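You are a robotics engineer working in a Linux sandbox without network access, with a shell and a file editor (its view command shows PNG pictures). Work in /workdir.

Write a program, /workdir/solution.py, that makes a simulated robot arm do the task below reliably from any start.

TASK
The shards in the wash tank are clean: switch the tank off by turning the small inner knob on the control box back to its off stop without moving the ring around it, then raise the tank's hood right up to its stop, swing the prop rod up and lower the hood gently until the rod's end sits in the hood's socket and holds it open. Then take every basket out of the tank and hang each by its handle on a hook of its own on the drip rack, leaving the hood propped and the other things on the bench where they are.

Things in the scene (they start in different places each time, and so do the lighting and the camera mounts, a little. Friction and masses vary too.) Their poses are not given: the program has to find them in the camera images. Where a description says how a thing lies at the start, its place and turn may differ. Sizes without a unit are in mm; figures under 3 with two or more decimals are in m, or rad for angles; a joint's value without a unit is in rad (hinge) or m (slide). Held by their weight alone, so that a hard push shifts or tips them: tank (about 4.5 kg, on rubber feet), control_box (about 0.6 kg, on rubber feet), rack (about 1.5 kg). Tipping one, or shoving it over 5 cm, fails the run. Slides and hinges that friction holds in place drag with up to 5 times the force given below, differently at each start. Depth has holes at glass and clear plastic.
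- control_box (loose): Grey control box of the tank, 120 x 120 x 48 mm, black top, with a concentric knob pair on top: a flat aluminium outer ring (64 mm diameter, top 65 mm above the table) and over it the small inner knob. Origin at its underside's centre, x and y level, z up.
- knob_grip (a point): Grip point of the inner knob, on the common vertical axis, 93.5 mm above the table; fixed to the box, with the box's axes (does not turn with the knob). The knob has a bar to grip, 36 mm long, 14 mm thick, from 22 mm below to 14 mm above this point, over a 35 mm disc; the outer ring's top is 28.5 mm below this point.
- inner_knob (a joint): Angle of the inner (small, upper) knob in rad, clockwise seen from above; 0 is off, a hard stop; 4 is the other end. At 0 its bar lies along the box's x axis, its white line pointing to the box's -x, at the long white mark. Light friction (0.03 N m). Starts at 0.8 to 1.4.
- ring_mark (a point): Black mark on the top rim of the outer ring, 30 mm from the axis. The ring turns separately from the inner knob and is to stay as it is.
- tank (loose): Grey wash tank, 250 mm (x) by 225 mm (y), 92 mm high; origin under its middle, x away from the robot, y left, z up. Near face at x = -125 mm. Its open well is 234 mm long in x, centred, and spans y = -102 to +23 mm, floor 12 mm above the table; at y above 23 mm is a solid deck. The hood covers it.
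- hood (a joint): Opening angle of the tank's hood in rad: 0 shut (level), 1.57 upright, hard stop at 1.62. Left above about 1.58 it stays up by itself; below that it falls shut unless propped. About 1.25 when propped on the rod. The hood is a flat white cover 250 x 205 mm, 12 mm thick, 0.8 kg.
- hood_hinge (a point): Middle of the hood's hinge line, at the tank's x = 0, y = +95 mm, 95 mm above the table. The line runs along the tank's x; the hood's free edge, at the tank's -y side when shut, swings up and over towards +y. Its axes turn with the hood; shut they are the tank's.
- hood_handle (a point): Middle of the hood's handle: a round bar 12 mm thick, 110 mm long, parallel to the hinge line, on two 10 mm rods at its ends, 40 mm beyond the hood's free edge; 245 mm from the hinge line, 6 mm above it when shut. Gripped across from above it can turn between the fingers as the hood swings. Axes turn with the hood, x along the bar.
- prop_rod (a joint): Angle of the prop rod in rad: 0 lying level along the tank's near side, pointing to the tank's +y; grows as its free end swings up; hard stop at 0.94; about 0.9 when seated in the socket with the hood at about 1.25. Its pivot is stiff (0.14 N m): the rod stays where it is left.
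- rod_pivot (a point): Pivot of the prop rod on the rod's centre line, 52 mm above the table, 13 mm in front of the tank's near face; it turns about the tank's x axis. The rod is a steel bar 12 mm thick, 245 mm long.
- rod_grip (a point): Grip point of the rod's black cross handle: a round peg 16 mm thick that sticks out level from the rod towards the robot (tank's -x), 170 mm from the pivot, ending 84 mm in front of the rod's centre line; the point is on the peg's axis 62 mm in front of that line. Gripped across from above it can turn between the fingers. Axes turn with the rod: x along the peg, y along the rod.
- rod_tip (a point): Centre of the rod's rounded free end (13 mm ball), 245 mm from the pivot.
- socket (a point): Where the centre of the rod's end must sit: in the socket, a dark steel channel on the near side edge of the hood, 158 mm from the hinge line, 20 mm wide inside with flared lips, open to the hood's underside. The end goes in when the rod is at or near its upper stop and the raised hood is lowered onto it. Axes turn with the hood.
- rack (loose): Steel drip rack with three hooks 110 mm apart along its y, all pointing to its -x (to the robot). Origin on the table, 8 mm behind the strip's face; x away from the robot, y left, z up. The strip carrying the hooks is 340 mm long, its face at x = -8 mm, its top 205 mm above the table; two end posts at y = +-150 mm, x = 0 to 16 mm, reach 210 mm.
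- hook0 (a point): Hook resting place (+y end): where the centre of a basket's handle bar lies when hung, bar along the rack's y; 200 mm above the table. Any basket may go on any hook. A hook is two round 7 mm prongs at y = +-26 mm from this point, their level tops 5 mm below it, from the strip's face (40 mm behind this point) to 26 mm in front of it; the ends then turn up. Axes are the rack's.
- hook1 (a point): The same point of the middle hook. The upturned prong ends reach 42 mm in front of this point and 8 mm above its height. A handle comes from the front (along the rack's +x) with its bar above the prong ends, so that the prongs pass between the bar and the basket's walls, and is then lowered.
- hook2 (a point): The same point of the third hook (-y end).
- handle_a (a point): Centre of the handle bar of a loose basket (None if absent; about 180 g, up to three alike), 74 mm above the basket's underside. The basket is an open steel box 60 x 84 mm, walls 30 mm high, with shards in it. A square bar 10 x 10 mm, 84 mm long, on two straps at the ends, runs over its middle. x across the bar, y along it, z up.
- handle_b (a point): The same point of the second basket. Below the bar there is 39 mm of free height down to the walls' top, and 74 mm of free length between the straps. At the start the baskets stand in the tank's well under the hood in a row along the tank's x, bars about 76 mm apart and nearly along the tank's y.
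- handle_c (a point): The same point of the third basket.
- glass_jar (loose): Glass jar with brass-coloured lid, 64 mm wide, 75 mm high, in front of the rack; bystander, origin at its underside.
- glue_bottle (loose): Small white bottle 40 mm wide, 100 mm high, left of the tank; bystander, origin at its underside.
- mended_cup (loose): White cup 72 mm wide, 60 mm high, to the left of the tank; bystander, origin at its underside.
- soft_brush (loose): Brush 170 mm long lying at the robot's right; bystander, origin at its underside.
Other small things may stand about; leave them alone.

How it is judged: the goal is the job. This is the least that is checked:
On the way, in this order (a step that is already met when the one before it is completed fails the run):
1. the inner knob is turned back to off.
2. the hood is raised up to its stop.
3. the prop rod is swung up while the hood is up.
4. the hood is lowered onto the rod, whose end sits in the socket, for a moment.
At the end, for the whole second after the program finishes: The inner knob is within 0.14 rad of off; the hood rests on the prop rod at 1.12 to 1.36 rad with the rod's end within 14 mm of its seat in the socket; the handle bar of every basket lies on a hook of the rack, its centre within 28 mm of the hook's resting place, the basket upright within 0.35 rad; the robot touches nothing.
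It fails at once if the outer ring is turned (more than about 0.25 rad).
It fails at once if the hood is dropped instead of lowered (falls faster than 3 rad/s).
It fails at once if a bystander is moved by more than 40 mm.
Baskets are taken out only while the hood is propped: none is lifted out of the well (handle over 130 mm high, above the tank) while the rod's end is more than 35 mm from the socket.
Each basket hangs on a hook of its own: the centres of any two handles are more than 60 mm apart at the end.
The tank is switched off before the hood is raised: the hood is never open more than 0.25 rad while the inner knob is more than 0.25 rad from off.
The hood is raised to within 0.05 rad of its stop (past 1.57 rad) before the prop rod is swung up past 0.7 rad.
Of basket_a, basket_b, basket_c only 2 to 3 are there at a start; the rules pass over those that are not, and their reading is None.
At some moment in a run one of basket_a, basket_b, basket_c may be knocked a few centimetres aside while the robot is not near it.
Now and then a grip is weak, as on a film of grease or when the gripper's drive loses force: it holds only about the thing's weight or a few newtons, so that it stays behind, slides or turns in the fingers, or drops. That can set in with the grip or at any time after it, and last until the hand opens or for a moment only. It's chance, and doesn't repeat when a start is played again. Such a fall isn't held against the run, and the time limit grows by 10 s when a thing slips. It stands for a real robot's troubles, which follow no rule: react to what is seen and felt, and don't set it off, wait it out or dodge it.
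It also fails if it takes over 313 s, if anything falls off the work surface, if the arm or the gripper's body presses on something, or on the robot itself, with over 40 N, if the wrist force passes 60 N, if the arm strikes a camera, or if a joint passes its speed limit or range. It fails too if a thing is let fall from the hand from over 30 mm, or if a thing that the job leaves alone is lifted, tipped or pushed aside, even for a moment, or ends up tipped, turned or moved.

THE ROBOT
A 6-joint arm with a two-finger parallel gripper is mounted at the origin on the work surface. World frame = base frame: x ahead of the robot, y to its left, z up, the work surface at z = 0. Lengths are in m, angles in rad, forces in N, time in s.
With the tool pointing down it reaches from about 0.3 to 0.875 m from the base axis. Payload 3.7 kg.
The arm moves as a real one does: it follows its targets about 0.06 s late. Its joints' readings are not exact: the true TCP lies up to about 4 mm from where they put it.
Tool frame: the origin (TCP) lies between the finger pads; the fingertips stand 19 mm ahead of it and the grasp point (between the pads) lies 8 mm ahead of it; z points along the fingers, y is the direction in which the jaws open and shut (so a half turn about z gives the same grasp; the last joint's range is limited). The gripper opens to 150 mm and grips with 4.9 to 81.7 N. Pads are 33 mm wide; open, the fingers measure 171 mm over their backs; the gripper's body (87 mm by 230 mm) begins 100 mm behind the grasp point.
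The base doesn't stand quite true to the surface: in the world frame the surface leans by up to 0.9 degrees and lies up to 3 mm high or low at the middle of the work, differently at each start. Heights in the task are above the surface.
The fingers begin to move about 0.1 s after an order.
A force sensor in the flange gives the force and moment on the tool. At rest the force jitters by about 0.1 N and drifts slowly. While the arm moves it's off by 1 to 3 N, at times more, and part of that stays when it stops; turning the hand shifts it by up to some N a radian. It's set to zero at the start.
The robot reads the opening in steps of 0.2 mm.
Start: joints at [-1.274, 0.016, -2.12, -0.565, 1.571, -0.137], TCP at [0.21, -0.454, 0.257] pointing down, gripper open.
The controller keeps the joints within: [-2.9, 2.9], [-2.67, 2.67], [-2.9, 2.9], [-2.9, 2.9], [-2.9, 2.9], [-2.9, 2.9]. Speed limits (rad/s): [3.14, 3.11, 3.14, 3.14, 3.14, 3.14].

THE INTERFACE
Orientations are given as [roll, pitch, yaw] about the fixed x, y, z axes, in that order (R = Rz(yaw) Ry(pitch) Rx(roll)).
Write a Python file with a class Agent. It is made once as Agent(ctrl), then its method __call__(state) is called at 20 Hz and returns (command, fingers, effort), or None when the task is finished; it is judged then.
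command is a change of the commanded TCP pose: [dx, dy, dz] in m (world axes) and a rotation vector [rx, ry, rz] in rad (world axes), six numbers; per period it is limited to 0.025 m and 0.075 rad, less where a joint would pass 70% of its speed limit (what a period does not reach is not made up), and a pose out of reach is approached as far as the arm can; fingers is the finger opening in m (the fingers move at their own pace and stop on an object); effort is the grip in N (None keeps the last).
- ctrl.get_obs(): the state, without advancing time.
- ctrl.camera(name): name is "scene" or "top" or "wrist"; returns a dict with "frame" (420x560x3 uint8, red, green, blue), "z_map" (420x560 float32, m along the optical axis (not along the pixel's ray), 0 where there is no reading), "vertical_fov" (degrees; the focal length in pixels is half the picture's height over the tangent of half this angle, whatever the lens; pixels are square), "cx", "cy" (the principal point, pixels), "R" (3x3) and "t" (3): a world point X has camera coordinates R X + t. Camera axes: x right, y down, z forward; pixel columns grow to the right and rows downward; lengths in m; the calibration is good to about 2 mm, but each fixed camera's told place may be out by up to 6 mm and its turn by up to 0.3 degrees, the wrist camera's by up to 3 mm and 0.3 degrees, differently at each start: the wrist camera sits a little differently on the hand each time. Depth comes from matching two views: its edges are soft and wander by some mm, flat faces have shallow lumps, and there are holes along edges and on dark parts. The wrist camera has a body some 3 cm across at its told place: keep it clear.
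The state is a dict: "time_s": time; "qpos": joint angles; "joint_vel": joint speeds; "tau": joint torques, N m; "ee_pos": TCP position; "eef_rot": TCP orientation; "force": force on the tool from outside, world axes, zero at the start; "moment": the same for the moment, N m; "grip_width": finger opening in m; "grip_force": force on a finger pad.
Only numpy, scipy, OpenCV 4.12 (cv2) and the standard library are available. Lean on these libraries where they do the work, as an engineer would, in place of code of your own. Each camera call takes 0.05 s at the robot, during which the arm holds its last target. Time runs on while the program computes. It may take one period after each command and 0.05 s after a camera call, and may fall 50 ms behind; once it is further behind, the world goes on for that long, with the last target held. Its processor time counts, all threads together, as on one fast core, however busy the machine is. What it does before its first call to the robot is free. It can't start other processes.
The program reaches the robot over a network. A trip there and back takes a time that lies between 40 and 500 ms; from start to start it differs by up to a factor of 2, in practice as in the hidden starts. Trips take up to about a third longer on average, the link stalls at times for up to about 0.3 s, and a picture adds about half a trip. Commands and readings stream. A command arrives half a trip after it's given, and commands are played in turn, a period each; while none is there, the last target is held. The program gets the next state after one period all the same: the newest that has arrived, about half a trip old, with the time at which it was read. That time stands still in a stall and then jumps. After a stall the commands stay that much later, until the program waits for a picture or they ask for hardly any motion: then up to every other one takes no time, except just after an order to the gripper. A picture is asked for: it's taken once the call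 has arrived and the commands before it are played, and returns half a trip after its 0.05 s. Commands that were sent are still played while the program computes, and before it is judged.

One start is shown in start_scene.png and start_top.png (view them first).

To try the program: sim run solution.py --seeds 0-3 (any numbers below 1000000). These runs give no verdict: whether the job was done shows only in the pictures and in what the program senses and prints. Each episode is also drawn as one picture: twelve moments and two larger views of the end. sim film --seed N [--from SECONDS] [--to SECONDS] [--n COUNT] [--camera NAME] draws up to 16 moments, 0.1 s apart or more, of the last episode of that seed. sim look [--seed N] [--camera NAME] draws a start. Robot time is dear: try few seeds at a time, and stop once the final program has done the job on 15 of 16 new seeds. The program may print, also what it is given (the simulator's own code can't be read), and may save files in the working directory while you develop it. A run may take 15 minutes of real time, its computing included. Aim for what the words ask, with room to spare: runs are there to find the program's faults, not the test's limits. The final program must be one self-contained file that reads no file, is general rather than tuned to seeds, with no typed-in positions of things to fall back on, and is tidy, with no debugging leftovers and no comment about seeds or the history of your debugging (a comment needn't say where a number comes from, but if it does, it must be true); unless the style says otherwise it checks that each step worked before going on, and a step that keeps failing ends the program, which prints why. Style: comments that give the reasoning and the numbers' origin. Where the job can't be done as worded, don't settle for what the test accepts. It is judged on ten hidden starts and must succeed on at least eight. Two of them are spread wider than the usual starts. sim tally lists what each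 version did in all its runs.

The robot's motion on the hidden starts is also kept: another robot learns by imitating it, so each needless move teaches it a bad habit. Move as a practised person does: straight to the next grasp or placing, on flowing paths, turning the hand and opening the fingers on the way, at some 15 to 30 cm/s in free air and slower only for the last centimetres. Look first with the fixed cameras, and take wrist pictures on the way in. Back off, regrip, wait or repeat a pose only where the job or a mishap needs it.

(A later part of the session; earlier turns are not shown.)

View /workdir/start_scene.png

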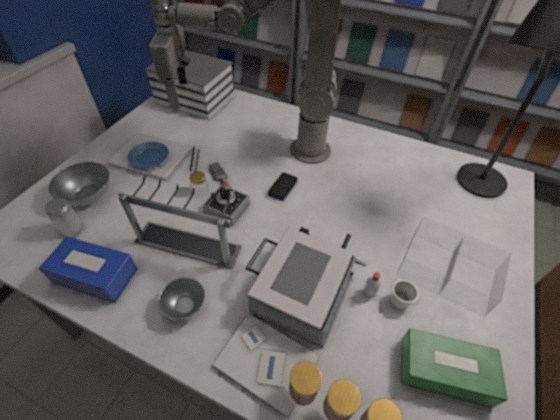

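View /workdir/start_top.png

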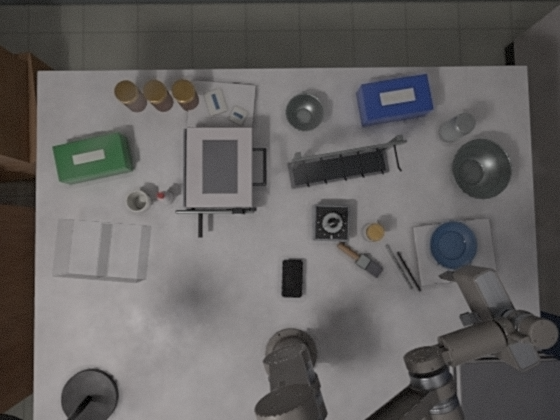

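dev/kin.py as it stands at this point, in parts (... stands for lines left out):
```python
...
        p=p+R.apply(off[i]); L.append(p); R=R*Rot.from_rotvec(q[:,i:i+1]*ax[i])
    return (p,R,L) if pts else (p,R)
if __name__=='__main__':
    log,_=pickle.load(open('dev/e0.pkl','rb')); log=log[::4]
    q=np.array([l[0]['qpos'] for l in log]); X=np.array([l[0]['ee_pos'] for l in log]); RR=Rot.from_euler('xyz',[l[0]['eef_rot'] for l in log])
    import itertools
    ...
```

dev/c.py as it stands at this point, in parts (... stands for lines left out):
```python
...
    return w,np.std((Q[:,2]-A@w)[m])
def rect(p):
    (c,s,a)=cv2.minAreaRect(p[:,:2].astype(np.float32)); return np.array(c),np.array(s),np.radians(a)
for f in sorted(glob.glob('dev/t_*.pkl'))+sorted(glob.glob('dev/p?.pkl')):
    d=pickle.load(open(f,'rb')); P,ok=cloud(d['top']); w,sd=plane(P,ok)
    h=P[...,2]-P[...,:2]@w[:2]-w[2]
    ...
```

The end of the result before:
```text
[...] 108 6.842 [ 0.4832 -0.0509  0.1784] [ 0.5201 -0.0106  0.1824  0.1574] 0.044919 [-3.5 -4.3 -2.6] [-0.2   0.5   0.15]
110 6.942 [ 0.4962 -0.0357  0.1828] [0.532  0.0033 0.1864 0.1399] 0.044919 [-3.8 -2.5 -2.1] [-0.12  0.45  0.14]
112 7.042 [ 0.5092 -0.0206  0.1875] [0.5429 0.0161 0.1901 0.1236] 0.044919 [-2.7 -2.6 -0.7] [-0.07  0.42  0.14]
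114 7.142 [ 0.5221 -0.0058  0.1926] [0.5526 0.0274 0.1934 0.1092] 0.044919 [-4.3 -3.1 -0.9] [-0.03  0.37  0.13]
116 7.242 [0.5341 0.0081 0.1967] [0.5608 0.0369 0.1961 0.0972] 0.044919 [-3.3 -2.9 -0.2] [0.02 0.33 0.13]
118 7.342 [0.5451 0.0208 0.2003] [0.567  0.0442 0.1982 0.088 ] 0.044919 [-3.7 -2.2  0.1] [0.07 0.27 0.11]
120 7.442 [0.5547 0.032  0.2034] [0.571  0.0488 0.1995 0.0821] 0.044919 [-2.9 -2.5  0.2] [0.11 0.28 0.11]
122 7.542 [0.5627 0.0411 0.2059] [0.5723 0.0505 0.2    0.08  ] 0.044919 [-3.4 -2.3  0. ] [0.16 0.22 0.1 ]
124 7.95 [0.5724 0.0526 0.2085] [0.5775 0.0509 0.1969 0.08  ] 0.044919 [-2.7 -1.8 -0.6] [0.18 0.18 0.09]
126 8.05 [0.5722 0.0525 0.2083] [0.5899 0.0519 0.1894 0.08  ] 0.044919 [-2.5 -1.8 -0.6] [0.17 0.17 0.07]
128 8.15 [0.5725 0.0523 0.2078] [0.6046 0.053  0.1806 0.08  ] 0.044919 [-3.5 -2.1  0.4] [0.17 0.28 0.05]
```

```bash
cd /workdir; cat > solution.py <<'E'
"""Switch the wash tank off, prop its hood open and hang its baskets on the drip rack.

The fixed cameras say roughly where things stand; a wrist picture on the way in to each grasp
fixes them to about a millimetre. All geometry is done in the level frame: the base frame turned
so that the bench is z = 0. A hand pose is [x, y, z, yaw, pitch, roll] of the TCP. With pitch and
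roll zero the hand points down, its camera on the side that yaw points to; pitch > 0 leans it
towards its camera and roll > 0 to its right. Units are m, rad, N and s.
"""
from itertools import product

import cv2
import numpy as np
from scipy.optimize import least_squares
from scipy.spatial.transform import Rotation

cv2.setNumThreads(1)

# ---- Sizes: from the task's description unless marked as measured ----
BOX_SIDE, BOX_TOP = 0.120, 0.048
KNOB_GRIP, KNOB_TOP, KNOB_THICK = 0.0935, 0.1075, 0.014
KNOB_START = 1.1                        # middle of the range the knob starts in

HINGE = np.array([0.0, 0.095, 0.095])
HOOD_SIZE, HOOD_TOP = np.array([0.250, 0.205]), 0.107
HOOD_MIDDLE = np.array([0.0, HINGE[1] - HOOD_SIZE[1] / 2, 0.0])
HOOD_STOP, HOOD_PROPPED = 1.62, 1.25
HANDLE_OUT, HANDLE_UP, HANDLE_THICK = 0.245, 0.006, 0.012
PIVOT = np.array([-0.138, -0.110, 0.052])   # y: measured in wrist pictures
ROD_LENGTH, ROD_STOP, ROD_SEATED = 0.245, 0.94, 0.90
PEG_OUT, PEG_THICK = 0.170, 0.016
WELL_LOW, WELL_HIGH = np.array([-0.117, -0.102]), np.array([0.117, 0.023])
TANK_TOP, WELL_FLOOR = 0.092, 0.012

HOOKS = [np.array([-0.048, y, 0.200]) for y in (0.110, 0.0, -0.110)]
PRONG_RADIUS = 0.0035
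BAR_HEIGHT, BAR_LENGTH, BAR_THICK = 0.074, 0.084, 0.010

FINGERTIP = 0.019
# Parts of the hand as boxes (middle, half size) in the tool frame. The body's length and the
# wrist are read off pictures and rounded up.
HAND_PARTS = [((0.0, 0.0, -0.137), (0.0435, 0.115, 0.045)),      # body
              ((0.060, -0.005, -0.187), (0.030, 0.020, 0.020)),  # camera and bracket
              ((0.0, 0.0, -0.245), (0.050, 0.050, 0.065))]       # wrist
# The arm's links, fitted to logged joint angles and TCP poses.
SHOULDER_HEIGHT, UPPER_ARM, FOREARM = 0.2746, 0.4156, 0.3268
ARM_OFFSET, WRIST_LINK, WRIST_TO_TCP = 0.0682, 0.2126, 0.2578

# ---- Motion ----
PERIOD = 0.05
CRUISE, ACCEL = 0.28, 0.8
# One radian counts as 0.22 m of path, so at cruising speed the hand turns 0.064 rad a period,
# inside the controller's 0.075.
POSE_METRIC = np.array([1, 1, 1, 0.22, 0.22, 0.22])
CLEARANCE = 0.020
UP = np.array([0, 0, 1.0, 0, 0, 0])
TRIES = 4


class StepFailed(Exception):
    """A step cannot be completed; the message says why."""


# ======================================================================== geometry

def wrap(angle, period=2 * np.pi):
    return (angle + period / 2) % period - period / 2


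class Frame:
    """Pose of a thing that stands upright."""

    def __init__(self, origin, yaw):
        self.origin, self.yaw = np.array(origin, float), float(yaw)
        c, s = np.cos(yaw), np.sin(yaw)
        self.axes = np.array([[c, -s, 0], [s, c, 0], [0, 0, 1]])

    def world(self, p):
        return np.asarray(p) @ self.axes.T + self.origin

    def local(self, p):
        return (np.asarray(p) - self.origin) @ self.axes

    def moved(self, step):
        """This frame shifted by step[:3] and turned by step[3]."""
        return Frame(self.origin + step[:3], self.yaw + step[3])


def hand_axes(pose):
    pose = np.asarray(pose)
    return Rotation.from_euler('xyz', pose[..., [5, 4, 3]] + [np.pi, 0, 0]).as_matrix()


def grasp_pose(point, yaw, pitch, roll, past):
    """The pose (or poses) in which the fingertips reach `past` beyond `point`."""
    point = np.asarray(point)
    pose = np.stack(np.broadcast_arrays(*point.T, yaw, pitch, roll), -1).astype(float)
    return backed_off(pose, FINGERTIP - past)


def backed_off(pose, distance):
    pose = np.array(pose)
    pose[..., :3] -= distance * hand_axes(pose)[..., 2]
    return pose


def hood_point(angle, out=HANDLE_OUT, up=HANDLE_UP, x=0.0):
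    """Tank coordinates of a point of the hood; by default the middle of its handle."""
    c, s = np.cos(angle), np.sin(angle)
    return HINGE + np.stack(np.broadcast_arrays(x, up * s - out * c, out * s + up * c), -1)


def rod_point(angle, out=PEG_OUT, front=0.0):
    """Tank coordinates of a point `out` along the rod and `front` along the peg."""
    return PIVOT + np.stack(np.broadcast_arrays(-front, out * np.cos(angle), out * np.sin(angle)), -1)


def prongs():
    """Centre lines of the prongs in the rack's frame: a level and an upturned piece each."""
    pieces = []
    for hook, side in product(HOOKS, (-0.026, 0.026)):
        root, bend, tip = (hook + [x, side, z] for x, z in
                           ((0.040, -0.0085), (-0.026, -0.0085), (-0.042, 0.008)))
        pieces += [(root, bend), (bend, tip)]
    return np.array(pieces)


PRONGS = prongs()


def along(segments, spacing=0.012):
    """Points spread along line segments."""
    return np.vstack([np.linspace(a, b, int(np.linalg.norm(np.subtract(b, a)) / spacing) + 2)
                      for a, b in segments])


def segment_distance(points, segments):
    """Distance of each point from the nearest of the segments."""
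    start, run = segments[:, 0], segments[:, 1] - segments[:, 0]
    rel = points[:, None] - start
    share = np.clip((rel * run).sum(-1) / (run * run).sum(-1), 0, 1)
    return np.sqrt(((rel - share[..., None] * run) ** 2).sum(-1).min(1))


def box_distance(points, middle, half):
    """Signed distance from a box (or, in two dimensions, a rectangle)."""
    out = np.abs(points - middle) - half
    return np.sqrt((np.maximum(out, 0) ** 2).sum(-1)) + np.minimum(out.max(-1), 0)


def rack_outline():
    """Points over the rack's surface that the hand has to stay clear of."""
    strip = [((x, -0.17, z), (x, 0.17, z)) for x, z in ((-0.008, 0.205), (-0.008, 0.180))]
    posts = [((x, y, 0.08), (x, y, 0.210)) for x in (0, 0.016) for y in (-0.158, 0.158)]
    return along([*(PRONGS + [0, 0, PRONG_RADIUS]), *strip, *posts])


def tank_outline(hood, rod):
    """Points over the tank's rim, hood, handle, socket, rod and peg at the given angles."""
    rim = [(-0.125, -0.112), (0.125, -0.112), (0.125, 0.112), (-0.125, 0.112)]
    lines = [((*rim[i - 1], TANK_TOP), (*rim[i], TANK_TOP)) for i in range(4)]
    for x in np.linspace(-0.125, 0.125, 5):
        lines.append((hood_point(hood, 0, 0, x), hood_point(hood, HOOD_SIZE[1], 0, x)))
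    for out, up, x in ((HOOD_SIZE[1], 0, 0.125), (HOOD_SIZE[1], 0.012, 0.125),
                       (HANDLE_OUT, 0, 0.06), (HANDLE_OUT + 0.006, HANDLE_UP, 0.06)):
        lines.append((hood_point(hood, out, up, -x), hood_point(hood, out, up, x)))
    for up in (-0.025, 0.012):      # the socket, as large as it looks in wrist pictures
        lines.append((hood_point(hood, 0.135, up, -0.150), hood_point(hood, 0.180, up, -0.150)))
    lift = np.array([0, 0, PEG_THICK / 2])
    lines += [(PIVOT + lift, rod_point(rod, ROD_LENGTH) + lift),
              (rod_point(rod) + lift, rod_point(rod, front=0.084) + lift)]
    return along(lines, 0.018)


def finger_parts(opening):
    return [((0, side * (opening / 2 + 0.005), -0.037), (0.0165, 0.0055, 0.056)) for side in (-1, 1)]


def clearance(poses, points, parts):
    """Least distance between the points and the hand's parts, for each pose."""
    poses = np.atleast_2d(poses)
    in_tool = ((points - poses[:, None, :3]) @ hand_axes(poses)).astype(np.float32)
    x, y, z = np.ascontiguousarray(in_tool.transpose(2, 0, 1))
    least = np.full(len(poses), np.inf)
    for middle, half in parts:
        gap2 = sum(np.maximum(np.abs(c - np.float32(m)) - np.float32(h), 0) ** 2
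                   for c, m, h in zip((x, y, z), middle, half))
        least = np.minimum(least, gap2.min(1))
    return np.sqrt(least)


def in_reach(poses):
    """Whether the elbow and the last joint stay 0.15 rad or more inside their 2.9 rad ranges."""
    poses = np.atleast_2d(poses)
    tool_z = hand_axes(poses)[..., 2]
    wrist = poses[:, :3] - WRIST_TO_TCP * tool_z
    radius = np.hypot(wrist[:, 0], wrist[:, 1])
    base = np.arctan2(wrist[:, 1], wrist[:, 0]) - np.arcsin(np.minimum(ARM_OFFSET / radius, 1))
    sideways = np.stack([-np.sin(base), np.cos(base), 0 * base], -1)
    link = np.cross(tool_z, sideways)
    link /= np.linalg.norm(link, axis=1, keepdims=True)
    span = wrist - WRIST_LINK * link - ARM_OFFSET * sideways - [0, 0, SHOULDER_HEIGHT]
    cos_elbow = ((span ** 2).sum(1) - UPPER_ARM ** 2 - FOREARM ** 2) / (2 * UPPER_ARM * FOREARM)
    return (cos_elbow > np.cos(2.75)) & (cos_elbow < np.cos(0.3)) & (np.abs(base - poses[:, 3]) < 2.75)


def first_clear(options, points, parts, wanted=CLEARANCE):
    """The first (choice, poses) option with the wanted clearance, or else the roomiest."""
    best, most = None, 0.0
    for choice, poses in options:
        if not in_reach(poses).all():
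            continue
        room = clearance(poses, points, parts).min()
        if room >= wanted:
            return choice
        if room > most + 0.001:
            best, most = choice, room
    if best is None:
        raise StepFailed('there is no room for the hand')
    return best


# ======================================================================== paths

def path_length(path):
    return np.r_[0, np.cumsum(np.linalg.norm(np.diff(path, axis=0) * POSE_METRIC, axis=1))]


def sample(path, where, length=None):
    length = path_length(path) if length is None else length
    return np.stack([np.interp(where, length, column) for column in path.T], -1)


def rounded(corners):
    """A path through the first and last pose that sweeps past the others in parabolas.

    The bends take all of the room between corners, but leave a straight piece of 40% at each
    end, for getting clear of one thing and for closing in on the next.
    """
    corners = np.asarray(corners)
    t = np.linspace(0, 1, 24)[:, None]
    pieces = [corners[:1]]
    for i in range(1, len(corners) - 1):
        corner = corners[i]
        enter = corner + (corners[i - 1] - corner) * (0.6 if i == 1 else 0.5)
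        leave = corner + (corners[i + 1] - corner) * (0.6 if i == len(corners) - 2 else 0.5)
        pieces.append((1 - t) ** 2 * enter + 2 * t * (1 - t) * corner + t ** 2 * leave)
    return np.vstack(pieces + [corners[-1:]])


def timed(path, speed, landing):
    """One pose per period along the path, from rest to rest.

    `landing` is (distance, speed) for the last stretch, or None.
    """
    total = path_length(path)[-1]
    if total < 1e-5:
        return path[-1:]
    s = np.linspace(0, total, max(int(total / 0.002), 8) + 1)
    step, points = s[1], sample(path, s)
    bend = np.linalg.norm(np.gradient(np.gradient(points * POSE_METRIC, step, axis=0), step, axis=0), axis=1)
    limit = np.minimum(speed ** 2, 1.5 * ACCEL / np.maximum(bend, 1e-6))
    if landing:
        limit = np.where(s > total - landing[0], np.minimum(limit, landing[1] ** 2), limit)
    limit[[0, -1]] = 0
    ramp = 2 * ACCEL * s        # the squared speed may change by this much along the path
    limit = np.minimum.accumulate(limit - ramp) + ramp
    limit = np.minimum.accumulate((limit + ramp)[::-1])[::-1] - ramp
    v = np.sqrt(np.maximum(limit, 0))
    clock = np.r_[0, np.cumsum(2 * step / (v[1:] + v[:-1]))]
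    ticks = np.interp(np.arange(-2, clock[-1] / PERIOD + 3) * PERIOD, clock, s)
    return sample(points, np.convolve(ticks, [0.25, 0.5, 0.25], 'valid')[2:], s)


# ======================================================================== seeing

class View:
    """A picture as a grid of points, given the camera's axes (columns) and place."""

    def __init__(self, picture, axes, eye):
        depth = picture['z_map']
        rows, cols = depth.shape
        focal = rows / 2 / np.tan(np.radians(picture['vertical_fov']) / 2)
        rays = np.ones((rows, cols, 3), np.float32)
        rays[..., 0] = (np.arange(cols) - picture['cx']) / focal
        rays[..., 1] = ((np.arange(rows) - picture['cy']) / focal)[:, None]
        self.eye = np.asarray(eye, np.float32)
        self.rays = cv2.transform(rays, axes)
        self.points = self.rays * depth[..., None] + self.eye
        self.valid = depth > 0
        self.height = self.points[..., 2]

    def inside(self, frame, low, high):
        """Mask of the points within a box given in the frame's coordinates."""
        return self.inside_axes(frame.axes, frame.origin, low, high)

    def inside_axes(self, axes, origin, low, high):
        local = cv2.transform(self.points, np.c_[axes.T, -axes.T @ origin])
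        return (cv2.inRange(local, tuple(map(float, low)), tuple(map(float, high))) > 0) & self.valid

    def hide(self, pose, parts, margin=0.005):
        """Drop the points on the hand's parts, and the soft edge around them."""
        own = np.zeros_like(self.valid)
        for middle, half in parts:
            own |= self.inside_axes(hand_axes(pose), pose[:3], np.subtract(middle, half) - margin,
                                    np.add(middle, half) + margin)
        self.valid &= ~grown(own, 3)

    def on_plane(self, mask, height):
        """Where the masked pixels' rays meet a level plane; free of the depth's noise."""
        rays = self.rays[mask].astype(float)
        return self.eye + rays * ((height - self.eye[2]) / rays[:, 2:])

    def plateau(self, region, height):
        """Height of the level face near `height`, and the points where it drops off."""
        near = region & (np.abs(self.height - height) < 0.012)
        if near.sum() < 300:
            return None, None
        height = float(np.median(self.height[near]))
        face = ~grown(~grown(region & (np.abs(self.height - height) < 0.005), 2), 2)
        edge = face & grown(~face, 1) & grown(self.valid & (self.height < height - 0.012), 4)
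        return height, self.on_plane(edge, height)


def grown(mask, pixels):
    return cv2.dilate(mask.astype(np.uint8), np.ones((2 * pixels + 1,) * 2, np.uint8)) > 0


def thinned(points, most):
    return np.asarray(points[::len(points) // most + 1], float)


def camera_pose(picture):
    axes = np.asarray(picture['R']).T
    return axes, -axes @ picture['t']


def bench_plane(view):
    """Coefficients of z = a x + b y + c for the bench, which is most of what lies near z = 0."""
    points = view.points[::4, ::4][view.valid[::4, ::4]].astype(float)
    points = points[np.hypot(points[:, 0], points[:, 1]) < 0.9]
    terms, plane = np.c_[points[:, :2], np.ones(len(points))], np.zeros(3)
    for band in (0.03, 0.012, 0.006, 0.004, 0.003):
        near = np.abs(points[:, 2] - terms @ plane) < band
        plane = np.linalg.lstsq(terms[near], points[near, 2], rcond=None)[0]
    return plane


def mount_error(view, opening):
    """How far the fingers appear from where they are, in a view given in the tool frame."""
    points = view.points[view.valid]
    x, _, z = points.T
    errors = []
    for side in (-1, 1):
        out = side * points[:, 1] - opening / 2
        pad = (np.abs(out) < 0.006) & (np.abs(x) < 0.011) & (z > -0.035) & (z < 0.005)
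        if pad.sum() < 50:
            continue
        face = np.median(out[pad])
        out = out - face
        flank = (out > 0.003) & (out < 0.008) & (np.abs(x - 0.0165) < 0.006) & (z > -0.075) & (z < -0.01)
        # The pad stands 3 mm proud of the finger; that step is measured at 45.5 mm behind the TCP.
        step = (out > 0.0008) & (out < 0.002) & (np.abs(x) < 0.01) & (np.abs(z + 0.0455) < 0.008)
        if min(flank.sum(), step.sum()) >= 10:
            errors.append([np.median(x[flank]) - 0.0165, side * face, np.median(z[step]) + 0.0455])
    return np.clip(np.mean(errors, 0), -0.004, 0.004) if errors else np.zeros(3)


CELL = 0.005


def match_plan(points, rectangles, yaws, name):
    """The Frame in which a plan-view template best fits the points.

    The template is a list of (middle, size, weight) rectangles, later ones painted over earlier.
    """
    corner = points[:, :2].min(0) - 0.25
    cells = np.round((points[:, :2] - corner) / CELL).astype(int)
    plan = np.zeros(cells.max(0) + 51, np.float32)
    plan[cells[:, 0], cells[:, 1]] = 1
    half = int(max(np.hypot(*(np.abs(m) + np.divide(s, 2))) for m, s, _ in rectangles) / CELL) + 1
    grid = np.mgrid[-half:half + 1, -half:half + 1, :1].reshape(3, -1).T * CELL

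    def match(yaw):
        local = Frame((0, 0, 0), yaw).local(grid)[:, :2]
        template = np.zeros(len(grid), np.float32)
        for middle, size, weight in rectangles:
            cover = np.clip(0.5 - (np.abs(local - middle) - np.divide(size, 2)).max(1) / CELL, 0, 1)
            template += cover * (weight - template)
        scores = cv2.matchTemplate(plan, template.reshape(2 * half + 1, -1), cv2.TM_CCORR)
        _, score, _, (col, row) = cv2.minMaxLoc(scores)
        return score / template.clip(0).sum(), yaw, corner + (np.array([row, col]) + half) * CELL

    step = yaws[1] - yaws[0]
    rough = max(map(match, yaws), key=lambda m: m[0])[1]
    score, yaw, place = max(map(match, rough + step * np.linspace(-0.6, 0.6, 7)), key=lambda m: m[0])
    if score < 0.25:
        raise StepFailed(f'the {name} was not found by the fixed cameras')
    return Frame((*place, 0), yaw)


def survey(points):
    """Rough frames of the box, the tank and the rack from the top camera's points."""
    def layer(low, high):
        found = points[(points[:, 2] > low) & (points[:, 2] < high)]
        if len(found) < 50:
            raise StepFailed('the fixed cameras show too little of the bench')
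        return found

    yaws = np.arange(-1.0, 1.01, 0.1)
    hood = match_plan(layer(0.096, 0.118), [((0, 0), HOOD_SIZE + 0.05, -1), ((0, 0), HOOD_SIZE + 0.005, 1)],
                      yaws, 'tank')
    tank = Frame(hood.world(-HOOD_MIDDLE), hood.yaw)
    # The box shows as a square with a hole where its knobs rise above the layer.
    box = match_plan(layer(0.039, 0.058), [((0, 0), (0.16, 0.16), -1), ((0, 0), (0.122, 0.122), 1),
                                           ((0, 0), (0.05, 0.05), -2)], yaws[2:-2], 'control box')
    # The rack shows as its strip and posts; prongs show only now and then, and only in front.
    rack = match_plan(layer(0.175, 0.222),
                      [((0.02, 0), (0.07, 0.42), -1), ((-0.05, 0), (0.08, 0.29), 0.03), ((-0.004, 0), (0.012, 0.34), 1),
                       ((0.005, 0.15), (0.022, 0.022), 1), ((0.005, -0.15), (0.022, 0.022), 1)], yaws, 'rack')
    return box, tank, rack


def robust_fit(residuals, count, scales=(0.004, 0.001)):
    """Parameters near zero that minimise the residuals, heeding stray points less at each pass."""
    x = np.zeros(count)
    for scale in scales:
        x = least_squares(residuals, x, loss='cauchy', f_scale=scale, xtol=1e-3, ftol=1e-3, max_nfev=12).x
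    return x


def fit_box(view, guess):
    """The box's frame (its yaw up to quarter turns) and the heading of the knob's bar."""
    region = view.inside(guess, (-0.09, -0.09, 0.03), (0.09, 0.09, 0.07))
    top, edge = view.plateau(region, guess.origin[2] + BOX_TOP)
    if top is None or len(edge) < 80:
        return None
    edge = thinned(edge, 400)

    def residuals(p):       # p[2] takes up how much the soft depth edge fattens the outline
        return box_distance(guess.moved(p * [1, 1, 0, 1]).local(edge)[:, :2], 0, BOX_SIDE / 2) - p[2]

    p = robust_fit(residuals, 4)
    box = guess.moved([p[0], p[1], top - BOX_TOP - guess.origin[2], p[3]])
    bar = view.inside(box, (-0.026, -0.026, KNOB_TOP - 0.006), (0.026, 0.026, KNOB_TOP + 0.006))
    if np.mean(np.abs(residuals(p)) < 0.003) < 0.6 or bar.sum() < 60:
        return None
    bar = view.on_plane(~grown(~grown(bar, 3), 3), box.origin[2] + KNOB_TOP)[:, :2]
    direction = np.linalg.eigh(np.cov(bar.T))[1][:, 1]
    return box, np.arctan2(direction[1], direction[0])


def fit_tank(view, guess):
    """The tank's frame from the outline of the shut hood and from its handle."""
    region = view.inside(guess, (-0.15, -0.13, 0.08), (0.15, 0.12, 0.13))
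    top, edge = view.plateau(region, guess.origin[2] + HOOD_TOP)
    if top is None:
        return None
    guess = Frame((*guess.origin[:2], top - HOOD_TOP), guess.yaw)
    handle = view.points[view.inside(guess, (-0.045, -0.175, 0.097), (0.045, -0.130, 0.115))]
    if len(edge) < 100 or len(handle) < 60:
        return None
    edge, handle = thinned(edge, 400), thinned(handle, 200)
    bar = np.array([[hood_point(0, x=-0.055), hood_point(0, x=0.055)]])

    def residuals(p):       # p[2] takes up how much the soft depth edge fattens the outline
        tank = guess.moved(p * [1, 1, 0, 1])
        return np.r_[box_distance(tank.local(edge)[:, :2], HOOD_MIDDLE[:2], HOOD_SIZE / 2) - p[2],
                     segment_distance(tank.local(handle), bar) - HANDLE_THICK / 2]

    p = robust_fit(residuals, 4)
    return guess.moved(p * [1, 1, 0, 1]) if np.mean(np.abs(residuals(p)) < 0.003) > 0.6 else None


def fit_rack(view, guess):
    """The rack's frame from its prongs and strip."""
    points = view.points[view.inside(guess, (-0.105, -0.19, 0.178), (0.012, 0.19, 0.220))]
    if len(points) < 300:
        return None
    points = thinned(points, 700)

    def residuals(p):
        local = guess.moved(p).local(points)
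        return np.minimum(segment_distance(local, PRONGS) - PRONG_RADIUS,
                          box_distance(local, (-0.004, 0, 0.19), (0.004, 0.17, 0.015)))

    p = robust_fit(residuals, 4)
    on_prongs = segment_distance(guess.moved(p).local(points), PRONGS) < PRONG_RADIUS + 0.003
    return guess.moved(p) if np.mean(np.abs(residuals(p)) < 0.003) > 0.6 and on_prongs.sum() > 40 else None


def bar_across(view, tank, middle, half_length, radius):
    """Where a round bar along the tank's x really lies that is expected at `middle`, or None."""
    reach = np.array([half_length, 0.03, 0.02])
    points = tank.local(view.points[view.inside(tank, middle - reach, middle + reach)])[:, 1:]
    if len(points) < 60:
        return None
    points = thinned(points, 400)
    start = np.median(points, 0) - [0, radius]

    def residuals(p):
        return np.linalg.norm(points - start - p, axis=1) - radius

    p = robust_fit(residuals, 2, (0.002, 0.001))
    return np.r_[middle[0], start + p] if np.mean(np.abs(residuals(p)) < 0.002) > 0.4 else None


def baskets_in_well(view, tank):
    """Frames of the handle bars that stand in the well, nearest to the robot first."""
    top = WELL_FLOOR + BAR_HEIGHT + BAR_THICK / 2
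    tops = view.inside(tank, (*WELL_LOW + 0.005, top - 0.007), (*WELL_HIGH - 0.005, top + 0.007))
    count, labels = cv2.connectedComponents(grown(tops, 2).astype(np.uint8))
    bars = []
    for label in range(1, count):
        points = view.points[tops & (labels == label)].astype(float)
        if len(points) < 150:
            continue
        direction = np.linalg.eigh(np.cov(points[:, :2].T))[1][:, 1]
        yaw = tank.yaw + wrap(np.arctan2(-direction[0], direction[1]) - tank.yaw, np.pi)
        bar = Frame(np.median(points, 0), yaw)
        ends = np.percentile(bar.local(points)[:, 1], [1, 99])
        if ends[1] - ends[0] > 0.06:
            bars.append(Frame(bar.world((0, ends.mean(), -BAR_THICK / 2)), yaw))
    return sorted(bars, key=lambda b: tank.local(b.origin)[0])


# ======================================================================== the robot

class Agent:
    """The job is a generator that yields one command per period."""

    def __init__(self, ctrl):
        self.ctrl = ctrl
        self.job = self.do_job()
        self.opening, self.effort = 0.15, 20.0
        self.hood, self.rod = 0.0, 0.0

    def __call__(self, state):
        self.state = state
        try:
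            return next(self.job, None)
        except StepFailed as reason:
            print(f'Stopped: {reason}.')
            return None

    def do_job(self):
        self.look_round()
        yield from self.switch_off()
        yield from self.raise_hood()
        yield from self.raise_rod()
        yield from self.lower_hood()
        yield from self.hang_baskets()

    # ---- sensing

    def look_round(self):
        """Level the frame, calibrate the wrist camera on the fingers and find the things."""
        pictures = {name: self.ctrl.camera(name) for name in ('top', 'scene', 'wrist')}
        state = self.ctrl.get_obs()
        tool = Rotation.from_euler('xyz', state['eef_rot']).as_matrix()
        axes, eye = camera_pose(pictures['wrist'])
        self.mount_axes, self.mount_eye = tool.T @ axes, tool.T @ (eye - state['ee_pos'])
        self.mount_error = mount_error(View(pictures['wrist'], self.mount_axes, self.mount_eye),
                                       state['grip_width'])
        views = {'top': View(pictures['top'], *camera_pose(pictures['top'])),
                 'scene': View(pictures['scene'], *camera_pose(pictures['scene'])),
                 'wrist': View(pictures['wrist'], axes, eye - tool @ self.mount_error)}
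        self.planes = {name: bench_plane(view) for name, view in views.items()}
        # Each camera's turn is out by up to 0.3 degrees, independently, so average the slope.
        # Only the wrist camera gives the height as the arm itself reckons it.
        a, b, _ = np.mean(list(self.planes.values()), 0)
        self.level = Rotation.from_rotvec([-b, a, 0]).as_matrix()
        self.bench = np.array([0, 0, (self.level @ [*eye[:2], self.planes['wrist'] @ [*eye[:2], 1]])[2]])
        self.pose = self.felt_pose(state)
        self.camera_shift = np.zeros(3)
        self.box, self.tank, self.rack = survey(self.bench_points('top', pictures['top']))

    def bench_points(self, name, picture):
        """A fixed camera's points within the arm's reach, with heights above the bench."""
        view = View(picture, *camera_pose(picture))
        points = view.points[view.valid].astype(float)
        points[:, 2] -= points[:, :2] @ self.planes[name][:2] + self.planes[name][2]
        radius = np.hypot(points[:, 0], points[:, 1])
        return points[(radius > 0.2) & (radius < 0.95) & (points[:, 0] > 0.15)] + self.camera_shift

    def level_pose(self, position, axes):
        roll, pitch, yaw = Rotation.from_matrix(self.level @ axes @ np.diag([1, -1, -1])).as_euler('xyz')
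        return np.r_[self.level @ position - self.bench, yaw, pitch, roll]

    def felt_pose(self, state):
        return self.level_pose(state['ee_pos'], Rotation.from_euler('xyz', state['eef_rot']).as_matrix())

    def look(self):
        """A wrist picture without the hand in it."""
        picture = self.ctrl.camera('wrist')
        self.state = self.ctrl.get_obs()
        axes, eye = camera_pose(picture)
        tool = axes @ self.mount_axes.T
        view = View(picture, self.level @ axes, self.level @ (eye - tool @ self.mount_error) - self.bench)
        view.pose = self.level_pose(eye - tool @ self.mount_eye, tool)
        view.hide(view.pose, HAND_PARTS[:1] + finger_parts(self.state['grip_width']), 0.003)
        return view

    def force(self):
        return self.level @ self.state['force']

    def obstacles(self):
        return np.vstack([self.rack.world(rack_outline()), self.tank.world(tank_outline(self.hood, self.rod))])

    # ---- moving

    def command(self, pose):
        turn = Rotation.from_matrix(hand_axes(pose) @ hand_axes(self.pose).T).as_rotvec()
        shift, self.pose = pose[:3] - self.pose[:3], pose
        return np.r_[shift @ self.level, turn @ self.level], self.opening, self.effort

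    def hold(self, seconds):
        for _ in range(round(seconds / PERIOD)):
            yield self.command(self.pose)

    def follow(self, path, speed=CRUISE, landing=None, stop_if=None):
        """Move along the path; returns False if `stop_if` cut it short."""
        for pose in timed(np.vstack([self.pose, path]), speed, landing):
            if stop_if and stop_if():
                return False
            yield self.command(pose)
        return True

    def route(self, leave, arrive, load=()):
        """The shortest flowing path out through the `leave` poses and in through `arrive`.

        Where the direct way passes too near the rack or the tank it is bent up or aside.
        """
        first, last = [self.pose, *leave], list(arrive)
        run = last[0] - first[-1]
        aside = np.r_[-run[1], run[0], 0, 0, 0, 0] / max(np.hypot(*run[:2]), 1e-6)
        bends = [first[-1] + share * run + side * aside + rise * UP for share, side, rise in
                 product((0.3, 0.7), (0, -0.05, 0.05, -0.1, 0.1, -0.16, 0.16), (0, 0.04, 0.09))]
        options = sorted([first + last] + [first + [bend] + last for bend in bends if bend is not None],
                         key=lambda corners: path_length(np.array(corners))[-1] + 0.01 * len(corners))
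        points, parts = self.obstacles(), HAND_PARTS + finger_parts(self.opening) + list(load)

        def checked(corners):
            path = rounded(corners)
            total = path_length(path)[-1]
            return path, sample(path, np.linspace(min(0.05, total / 2), max(total - 0.03, total / 2), 24))

        return first_clear(map(checked, options), points, parts, 0.014)

    def grip(self, thickness, effort):
        """Close on a bar; returns whether it is between the pads."""
        self.opening, self.effort = 0.0, effort
        start, last = self.state['grip_width'], None
        for _ in range(50):
            yield self.command(self.pose)
            width, now = self.state['grip_width'], self.state['time_s']
            if last and now > last[1] and width < start - 0.002 and abs(width - last[0]) < 0.0005:
                break
            last = width, now
        return self.holds(thickness)

    def holds(self, thickness):
        return abs(self.state['grip_width'] - thickness) < 0.004

    def release(self, opening):
        self.opening = opening
        yield from self.hold(0.25)      # 0.1 s until the fingers start, then 0.18 m/s

    # ---- the knob

    def switch_off(self):
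        self.opening = 0.045
        yaw = self.box.yaw - KNOB_START
        hover = grasp_pose(self.box.world((0, 0, KNOB_GRIP + 0.085)), yaw, 0, 0, 0.011)
        hover[:2] -= 0.02 * np.array([np.cos(yaw), np.sin(yaw)])
        yield from self.follow(self.route([], [hover]))
        found = fit_box(self.look(), self.box)
        if not found:
            raise StepFailed('the knob is not in view')
        box, heading = found
        self.camera_shift = box.origin - self.box.origin
        self.tank, self.rack = (f.moved([*self.camera_shift, 0]) for f in (self.tank, self.rack))
        heading = self.pose[3] + wrap(heading - self.pose[3], np.pi)
        angle = KNOB_START + wrap(box.yaw - heading - KNOB_START, np.pi / 2)
        self.box = Frame(box.origin, heading + angle)
        print('box', box.origin, self.box.yaw, angle, self.camera_shift, self.mount_error)
        for _ in range(TRIES):
            turn = self.knob_turn(angle)
            yield from self.follow(rounded([self.pose, turn[0] + 0.045 * UP, turn[0]]), landing=(0.01, 0.08))
            yield from self.grip(KNOB_THICK, 14)
            yield from self.follow(turn, 0.22, landing=(0.02, 0.06))
            yield from self.release(0.045)
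            found = fit_box(self.look(), self.box)
            if not found:
                raise StepFailed('the knob is not in view')
            self.box = found[0]
            angle = wrap(self.box.yaw - found[1], np.pi)
            print('knob after', angle, self.box.origin, self.box.yaw)
            if abs(angle) < 0.1:
                return
        raise StepFailed('the knob does not turn to off')

    def knob_turn(self, angle):
        """Poses that turn the knob from `angle` onto its stop, clear of the rack's prongs."""
        yaws = self.box.yaw + np.linspace(-angle, 0.02, 12)

        def option(lean):
            rise, pitch, roll = lean
            turn = grasp_pose(self.box.world((0, 0, KNOB_GRIP + rise)), yaws, pitch, roll, 0.011)
            return turn, np.vstack([turn, turn[[0, -1]] + 0.04 * UP])

        leans = sorted(product((0, 0.006, 0.011), (0, -0.15, 0.15, -0.3, 0.3, -0.45, 0.45), (0, -0.07, 0.07)),
                       key=lambda lean: np.abs(lean) @ (20, 1, 6))
        return first_clear(map(option, leans), self.rack.world(rack_outline()),
                           HAND_PARTS + finger_parts(self.opening), 0.012)

    # ---- the hood and its rod

    def hood_pose(self, angle):
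        roll = -0.26 * np.clip(1 - (np.asarray(angle) - 0.2) / 1.0, 0, 1)
        return grasp_pose(self.tank.world(hood_point(angle)), self.tank.yaw, 0, roll, 0.019)

    def raise_hood(self):
        self.opening = 0.034
        hover = backed_off(self.hood_pose(0), 0.085)
        hover[:3] -= 0.03 * self.tank.axes[:, 0]
        yield from self.follow(self.route([self.pose + 0.08 * UP], [hover]))
        tank = fit_tank(self.look(), self.tank)
        if not tank:
            raise StepFailed('the hood is not in view')
        print('tank', tank.origin, tank.yaw, tank.origin - self.tank.origin, tank.yaw - self.tank.yaw)
        self.tank = tank
        grasp = self.hood_pose(0)
        yield from self.follow(rounded([self.pose, backed_off(grasp, 0.05), grasp]), landing=(0.01, 0.08))
        if not (yield from self.grip(HANDLE_THICK, 15)):
            raise StepFailed('missed the handle')
        yield from self.follow(self.hood_pose(np.linspace(0, HOOD_STOP, 80)), 0.18, landing=(0.015, 0.03))
        yield from self.hold(0.3)
        yield from self.release(0.034)
        view = self.look()
        print('handle up', bar_across(view, self.tank, hood_point(HOOD_STOP), 0.045, HANDLE_THICK / 2), hood_point(HOOD_STOP))
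        self.hood = HOOD_STOP

    def peg_pose(self, angle):
        return grasp_pose(self.tank.world(rod_point(angle, front=0.064)), self.tank.yaw, -0.1, 0.26, 0.019)

    def raise_rod(self):
        self.opening = 0.04
        hover = backed_off(self.peg_pose(0), 0.08)
        lift = self.pose + 0.05 * UP
        over = np.r_[hover[:2], lift[2], hover[3:]]
        yield from self.follow(self.route([lift, over], [hover]))
        view = self.look()
        print('peg', bar_across(view, self.tank, rod_point(0, front=0.045), 0.03, PEG_THICK / 2), rod_point(0))
        yield from self.follow([self.peg_pose(0)], landing=(0.01, 0.08))
        if not (yield from self.grip(PEG_THICK, 15)):
            raise StepFailed('missed the peg')
        yield from self.follow(self.peg_pose(np.linspace(0, 0.925, 40)), 0.18, landing=(0.01, 0.05))
        yield from self.release(0.04)
        view = self.look()
        print('peg up', bar_across(view, self.tank, rod_point(0.925, front=0.045), 0.03, PEG_THICK / 2), rod_point(0.925))
        self.rod = 0.925

    def lower_hood(self):
        self.opening = 0.034
        grasp = self.hood_pose(HOOD_STOP)
        lift = self.pose + UP * (grasp[2] + 0.04 - self.pose[2])
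        yield from self.follow(self.route([lift], [grasp + 0.06 * UP, grasp]), landing=(0.01, 0.08))
        if not (yield from self.grip(HANDLE_THICK, 12)):
            raise StepFailed('missed the handle')
        yield from self.follow(self.hood_pose(np.linspace(HOOD_STOP, HOOD_PROPPED, 40)), 0.12, landing=(0.025, 0.03))
        yield from self.hold(0.3)
        yield from self.release(0.034)
        view = self.look()
        print('handle propped', bar_across(view, self.tank, hood_point(HOOD_PROPPED), 0.045, HANDLE_THICK / 2), hood_point(HOOD_PROPPED))
        self.hood, self.rod = HOOD_PROPPED, ROD_SEATED

    # ---- the baskets

    def hang_baskets(self):
        pitch, x = 0.3, 0.0
        for hook in HOOKS:
            self.opening = 0.032
            hover = grasp_pose(self.tank.world((x, -0.05, 0.185)), self.tank.yaw - np.pi / 2, pitch, 0, 0.016)
            yield from self.follow(self.route([self.pose + 0.06 * UP], [hover]))
            bars = baskets_in_well(self.look(), self.tank)
            print('bars', [(self.tank.local(b.origin).round(4), round(b.yaw - self.tank.yaw, 3)) for b in bars])
            bar = bars[0]
            grasp = grasp_pose(bar.origin, bar.yaw - np.pi / 2, pitch, 0, 0.016)
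            yield from self.follow(rounded([self.pose, grasp + 0.06 * UP, grasp]), landing=(0.01, 0.08))
            if not (yield from self.grip(BAR_THICK, 30)):
                raise StepFailed('missed the basket')

            def carry(x, z):
                return grasp_pose(self.rack.world(hook + (x, 0, z)), self.rack.yaw - np.pi / 2, pitch, 0, 0.016)

            load = [((0.04 * np.sin(pitch), 0, 0.04), (0.05, 0.032, 0.045))]
            yield from self.follow(self.route([self.pose + 0.1 * UP, self.pose + 0.15 * UP], [carry(-0.095, 0.023)], load))
            rack = fit_rack(self.look(), self.rack)
            if not rack:
                raise StepFailed('the rack is not in view')
            print('rack', rack.origin, rack.yaw, rack.origin - self.rack.origin, rack.yaw - self.rack.yaw)
            self.rack = rack
            yield from self.follow(rounded([self.pose, carry(-0.08, 0.023), carry(0, 0.023), carry(0, 0)]), 0.15, landing=(0.008, 0.04))
            yield from self.release(0.032)
            self.look()
            if len(bars) == 1:
                break
            x = self.tank.local(bars[1].origin)[0]
        yield from self.follow([self.pose + 0.05 * UP])
E
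cat > dev/off.py <<'E'
import sys,pickle,glob,time,numpy as np,cv2
sys.path.insert(0,'/workdir')
import solution as S
np.set_printoptions(precision=4,suppress=True,linewidth=200)
log,p=pickle.load(open('dev/e0.pkl','rb'))
class C:
    k='start'
    def camera(s,n): return p[s.k] if n=='wrist' else p[n]
    def get_obs(s): return p[s.k]['st']
c=C(); a=S.Agent(c); t=time.time(); a.look_round(); print(time.time()-t,a.mount_error,a.bench,a.planes)
for f in (a.box,a.tank,a.rack): print(f.origin,f.yaw)
for k,fn,g in (('box',S.fit_box,a.box),('box2',S.fit_box,a.box),('rod2',S.fit_box,a.box),('hood',S.fit_tank,a.tank),('hood2',S.fit_tank,a.tank),('rod2',S.fit_tank,a.tank),('rack',S.fit_rack,a.rack),('rack2',S.fit_rack,a.rack),('hood',S.fit_rack,a.rack),('box2',S.fit_rack,a.rack)):
    c.k=k; t=time.time(); v=a.look(); t1=time.time(); r=fn(v,g); t2=time.time()
    if isinstance(r,tuple):
        b=r[0]; print(k,b.origin,b.yaw,S.wrap(r[1],np.pi),t1-t,t2-t1, b.local(v.points[v.inside(b,(-.03,-.03,.102),(.03,.03,.12))]).mean(0))
    elif r: print(k,r.origin,r.yaw,t1-t,t2-t1)
    else: print(k,None)
    if k=='hood': tank=r
    if k=='rack':
        L=r.local(v.points[v.inside(r,(-.11,-.2,.16),(.03,.2,.22))]); im=np.full((900,2200,3),255,np.uint8)
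        im[::60]=(255,200,200); im[:,::60]=(255,200,200)
        for q in L:
            im[int((.23-q[2])*6000),int((q[0]+.11)*6000)]=0; im[int(480+(.23-q[2])*5000),int((q[1]+.2)*5400)]=0 if q[0]<-.015 and q[0]>-.07 else 255
        for s in S.PRONGS: cv2.line(im,*[(int((q[0]+.11)*6000),int((.23-q[2])*6000)) for q in s],(0,0,255)); cv2.circle(im,(int((s[0][1]+.2)*5400),int(480+(.23-.1915)*5000)),18,(0,0,255))
        cv2.imwrite('dev/a.png',im)
for k in ('hood','hood2','rod2','rod'):
    c.k=k; v=a.look(); print(k,S.bar_across(v,tank,S.hood_point(0),.045,.006),S.bar_across(v,tank,S.rod_point(0,front=.045),.03,.008))
for f in sorted(glob.glob('dev/t_*.pkl'))+sorted(glob.glob('dev/p?.pkl')):
    d=pickle.load(open(f,'rb'))['top']; a.planes['top']=S.bench_plane(S.View(d,*S.camera_pose(d)))
    r=S.survey(a.bench_points('top',d)); print(f,[(x.origin[:2],round(x.yaw,2)) for x in r], r[2].local(r[0].origin))
E
python3 dev/off.py
```

View /workdir/dev/a.png

```text
0.2347860336303711 [ 0.0012 -0.0001  0.0004] [ 0.      0.     -0.0019] {'top': array([ 0.0001,  0.0132, -0.0011]), 'scene': array([-0.0032,  0.0103,  0.0002]), 'wrist': array([ 0.0009,  0.01  , -0.003 ])}
[ 0.4233 -0.1212  0.    ] 0.37999999999999967
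[0.6153 0.2032 0.    ] 0.07999999999999965
[ 0.6093 -0.2851  0.    ] -0.06000000000000022
box [ 0.427  -0.1273  0.0013] 0.3764859583140416 -0.8440831689321384 0.010885953903198242 0.010572195053100586 [-0.0001  0.0005  0.1065]
box2 [ 0.4266 -0.1255  0.0017] 0.3801324075570425 -0.8584282002362187 0.006312131881713867 0.008844137191772461 [-0.0004  0.0002  0.1064]
rod2 [ 0.4249 -0.1222  0.0006] 0.38074572722502226 -0.8860060661203688 0.006489753723144531 0.01041102409362793 [-0.0002 -0.0011  0.1061]
hood [0.6027 0.194  0.0026] 0.08474668645403671 0.006563901901245117 0.013253211975097656
hood2 [0.6207 0.1958 0.0027] 0.08596722334365961 0.006134033203125 0.015356063842773438
rod2 [0.6172 0.197  0.002 ] 0.08637990936767709 0.00530242919921875 0.012944936752319336
rack [ 0.6089 -0.285   0.0007] -0.07123117773810277 0.00511622428894043 0.027353525161743164
rack2 [ 0.6089 -0.2849  0.0007] -0.0711770951792231 0.005747079849243164 0.02902984619140625
hood [ 0.6109 -0.2865  0.0012] -0.0677351053821937 0.005828857421875 0.08217620849609375
box2 [ 0.6105 -0.2859  0.0009] -0.06204502181365647 0.005633354187011719 0.02477407455444336
hood None None
hood2 None None
rod2 None [-0.183   0.0858  0.0396]
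rod None None
dev/t_3eaf.pkl [(array([ 0.4193, -0.217 ]), -0.26), (array([0.6109, 0.1337]), 0.06), (array([ 0.6466, -0.2517]), 0.04)] [-0.2258  0.0438  0.    ]
dev/t_5b2e.pkl [(array([ 0.4818, -0.107 ]), -0.08), (array([0.5967, 0.2566]), 0.08), (array([ 0.6512, -0.2233]), 0.22)] [-0.14    0.1504  0.    ]
dev/t_6031.pkl [(array([ 0.4502, -0.163 ]), 0.04), (array([0.5736, 0.1605]), 0.02), (array([ 0.6139, -0.3476]), -0.24)] [-0.2029  0.1404  0.    ]
dev/t_62a8.pkl [(array([ 0.4502, -0.1144]), -0.28), (array([0.6114, 0.2292]), 0.12), (array([ 0.6083, -0.2472]), -0.14)] [-0.1751  0.1094  0.    ]
dev/t_68be.pkl [(array([ 0.4293, -0.1026]), -0.42), (array([0.6186, 0.1934]), 0.08), (array([ 0.6141, -0.3096]), -0.22)] [-0.2256  0.1616  0.    ]
dev/t_6eee.pkl [(array([ 0.4437, -0.1066]), 0.02), (array([0.6237, 0.1996]), -0.12), (array([ 0.6103, -0.2483]), -0.36)] [-0.2059  0.074   0.    ]
dev/t_7b3f.pkl [(array([ 0.4294, -0.1628]), 0.36), (array([0.6075, 0.1626]), -0.04), (array([ 0.5998, -0.2818]), -0.3)] [-0.198   0.0633  0.    ]
dev/t_928b.pkl [(array([ 0.434, -0.046]), 0.58), (array([0.5502, 0.2621]), 0.2), (array([ 0.606 , -0.2705]), -0.12)] [-0.1976  0.2023  0.    ]
dev/t_99c3.pkl [(array([ 0.435 , -0.1103]), 0.04), (array([0.6285, 0.239 ]), 0.08), (array([ 0.6103, -0.2093]), -0.06)] [-0.1809  0.0884  0.    ]
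dev/t_9e95.pkl [(array([ 0.4145, -0.1069]), 0.02), (array([0.5873, 0.1624]), -0.0), (array([ 0.6277, -0.3388]), -0.44)] [-0.2917  0.119   0.    ]
dev/t_a43c.pkl [(array([ 0.4472, -0.1423]), 0.4), (array([0.6263, 0.2237]), -0.04), (array([ 0.6381, -0.1466]), 0.46)] [-0.1691  0.0886  0.    ]
dev/t_c3ad.pkl [(array([ 0.4233, -0.1212]), 0.38), (array([0.6153, 0.2032]), 0.08), (array([ 0.6093, -0.2851]), -0.06)] [-0.1954  0.1525  0.    ]
dev/p0.pkl [(array([ 0.4706, -0.0312]), 0.1), (array([0.5186, 0.3026]), 0.32), (array([ 0.6317, -0.2067]), -0.38)] [-0.2146  0.1032  0.    ]
dev/p1.pkl [(array([0.4608, 0.0102]), -0.28), (array([0.5924, 0.2962]), 0.04), (array([ 0.6214, -0.2442]), 0.28)] [-0.084   0.2889  0.    ]
dev/p2.pkl [(array([ 0.4617, -0.1125]), 0.18), (array([0.5827, 0.2243]), 0.16), (array([ 0.6535, -0.2387]), 0.06)] [-0.1839  0.1375  0.    ]
dev/p3.pkl [(array([ 0.4331, -0.1357]), 0.02), (array([0.6098, 0.2449]), 0.12), (array([ 0.6805, -0.1792]), 0.1)] [-0.2418  0.068   0.    ]
```

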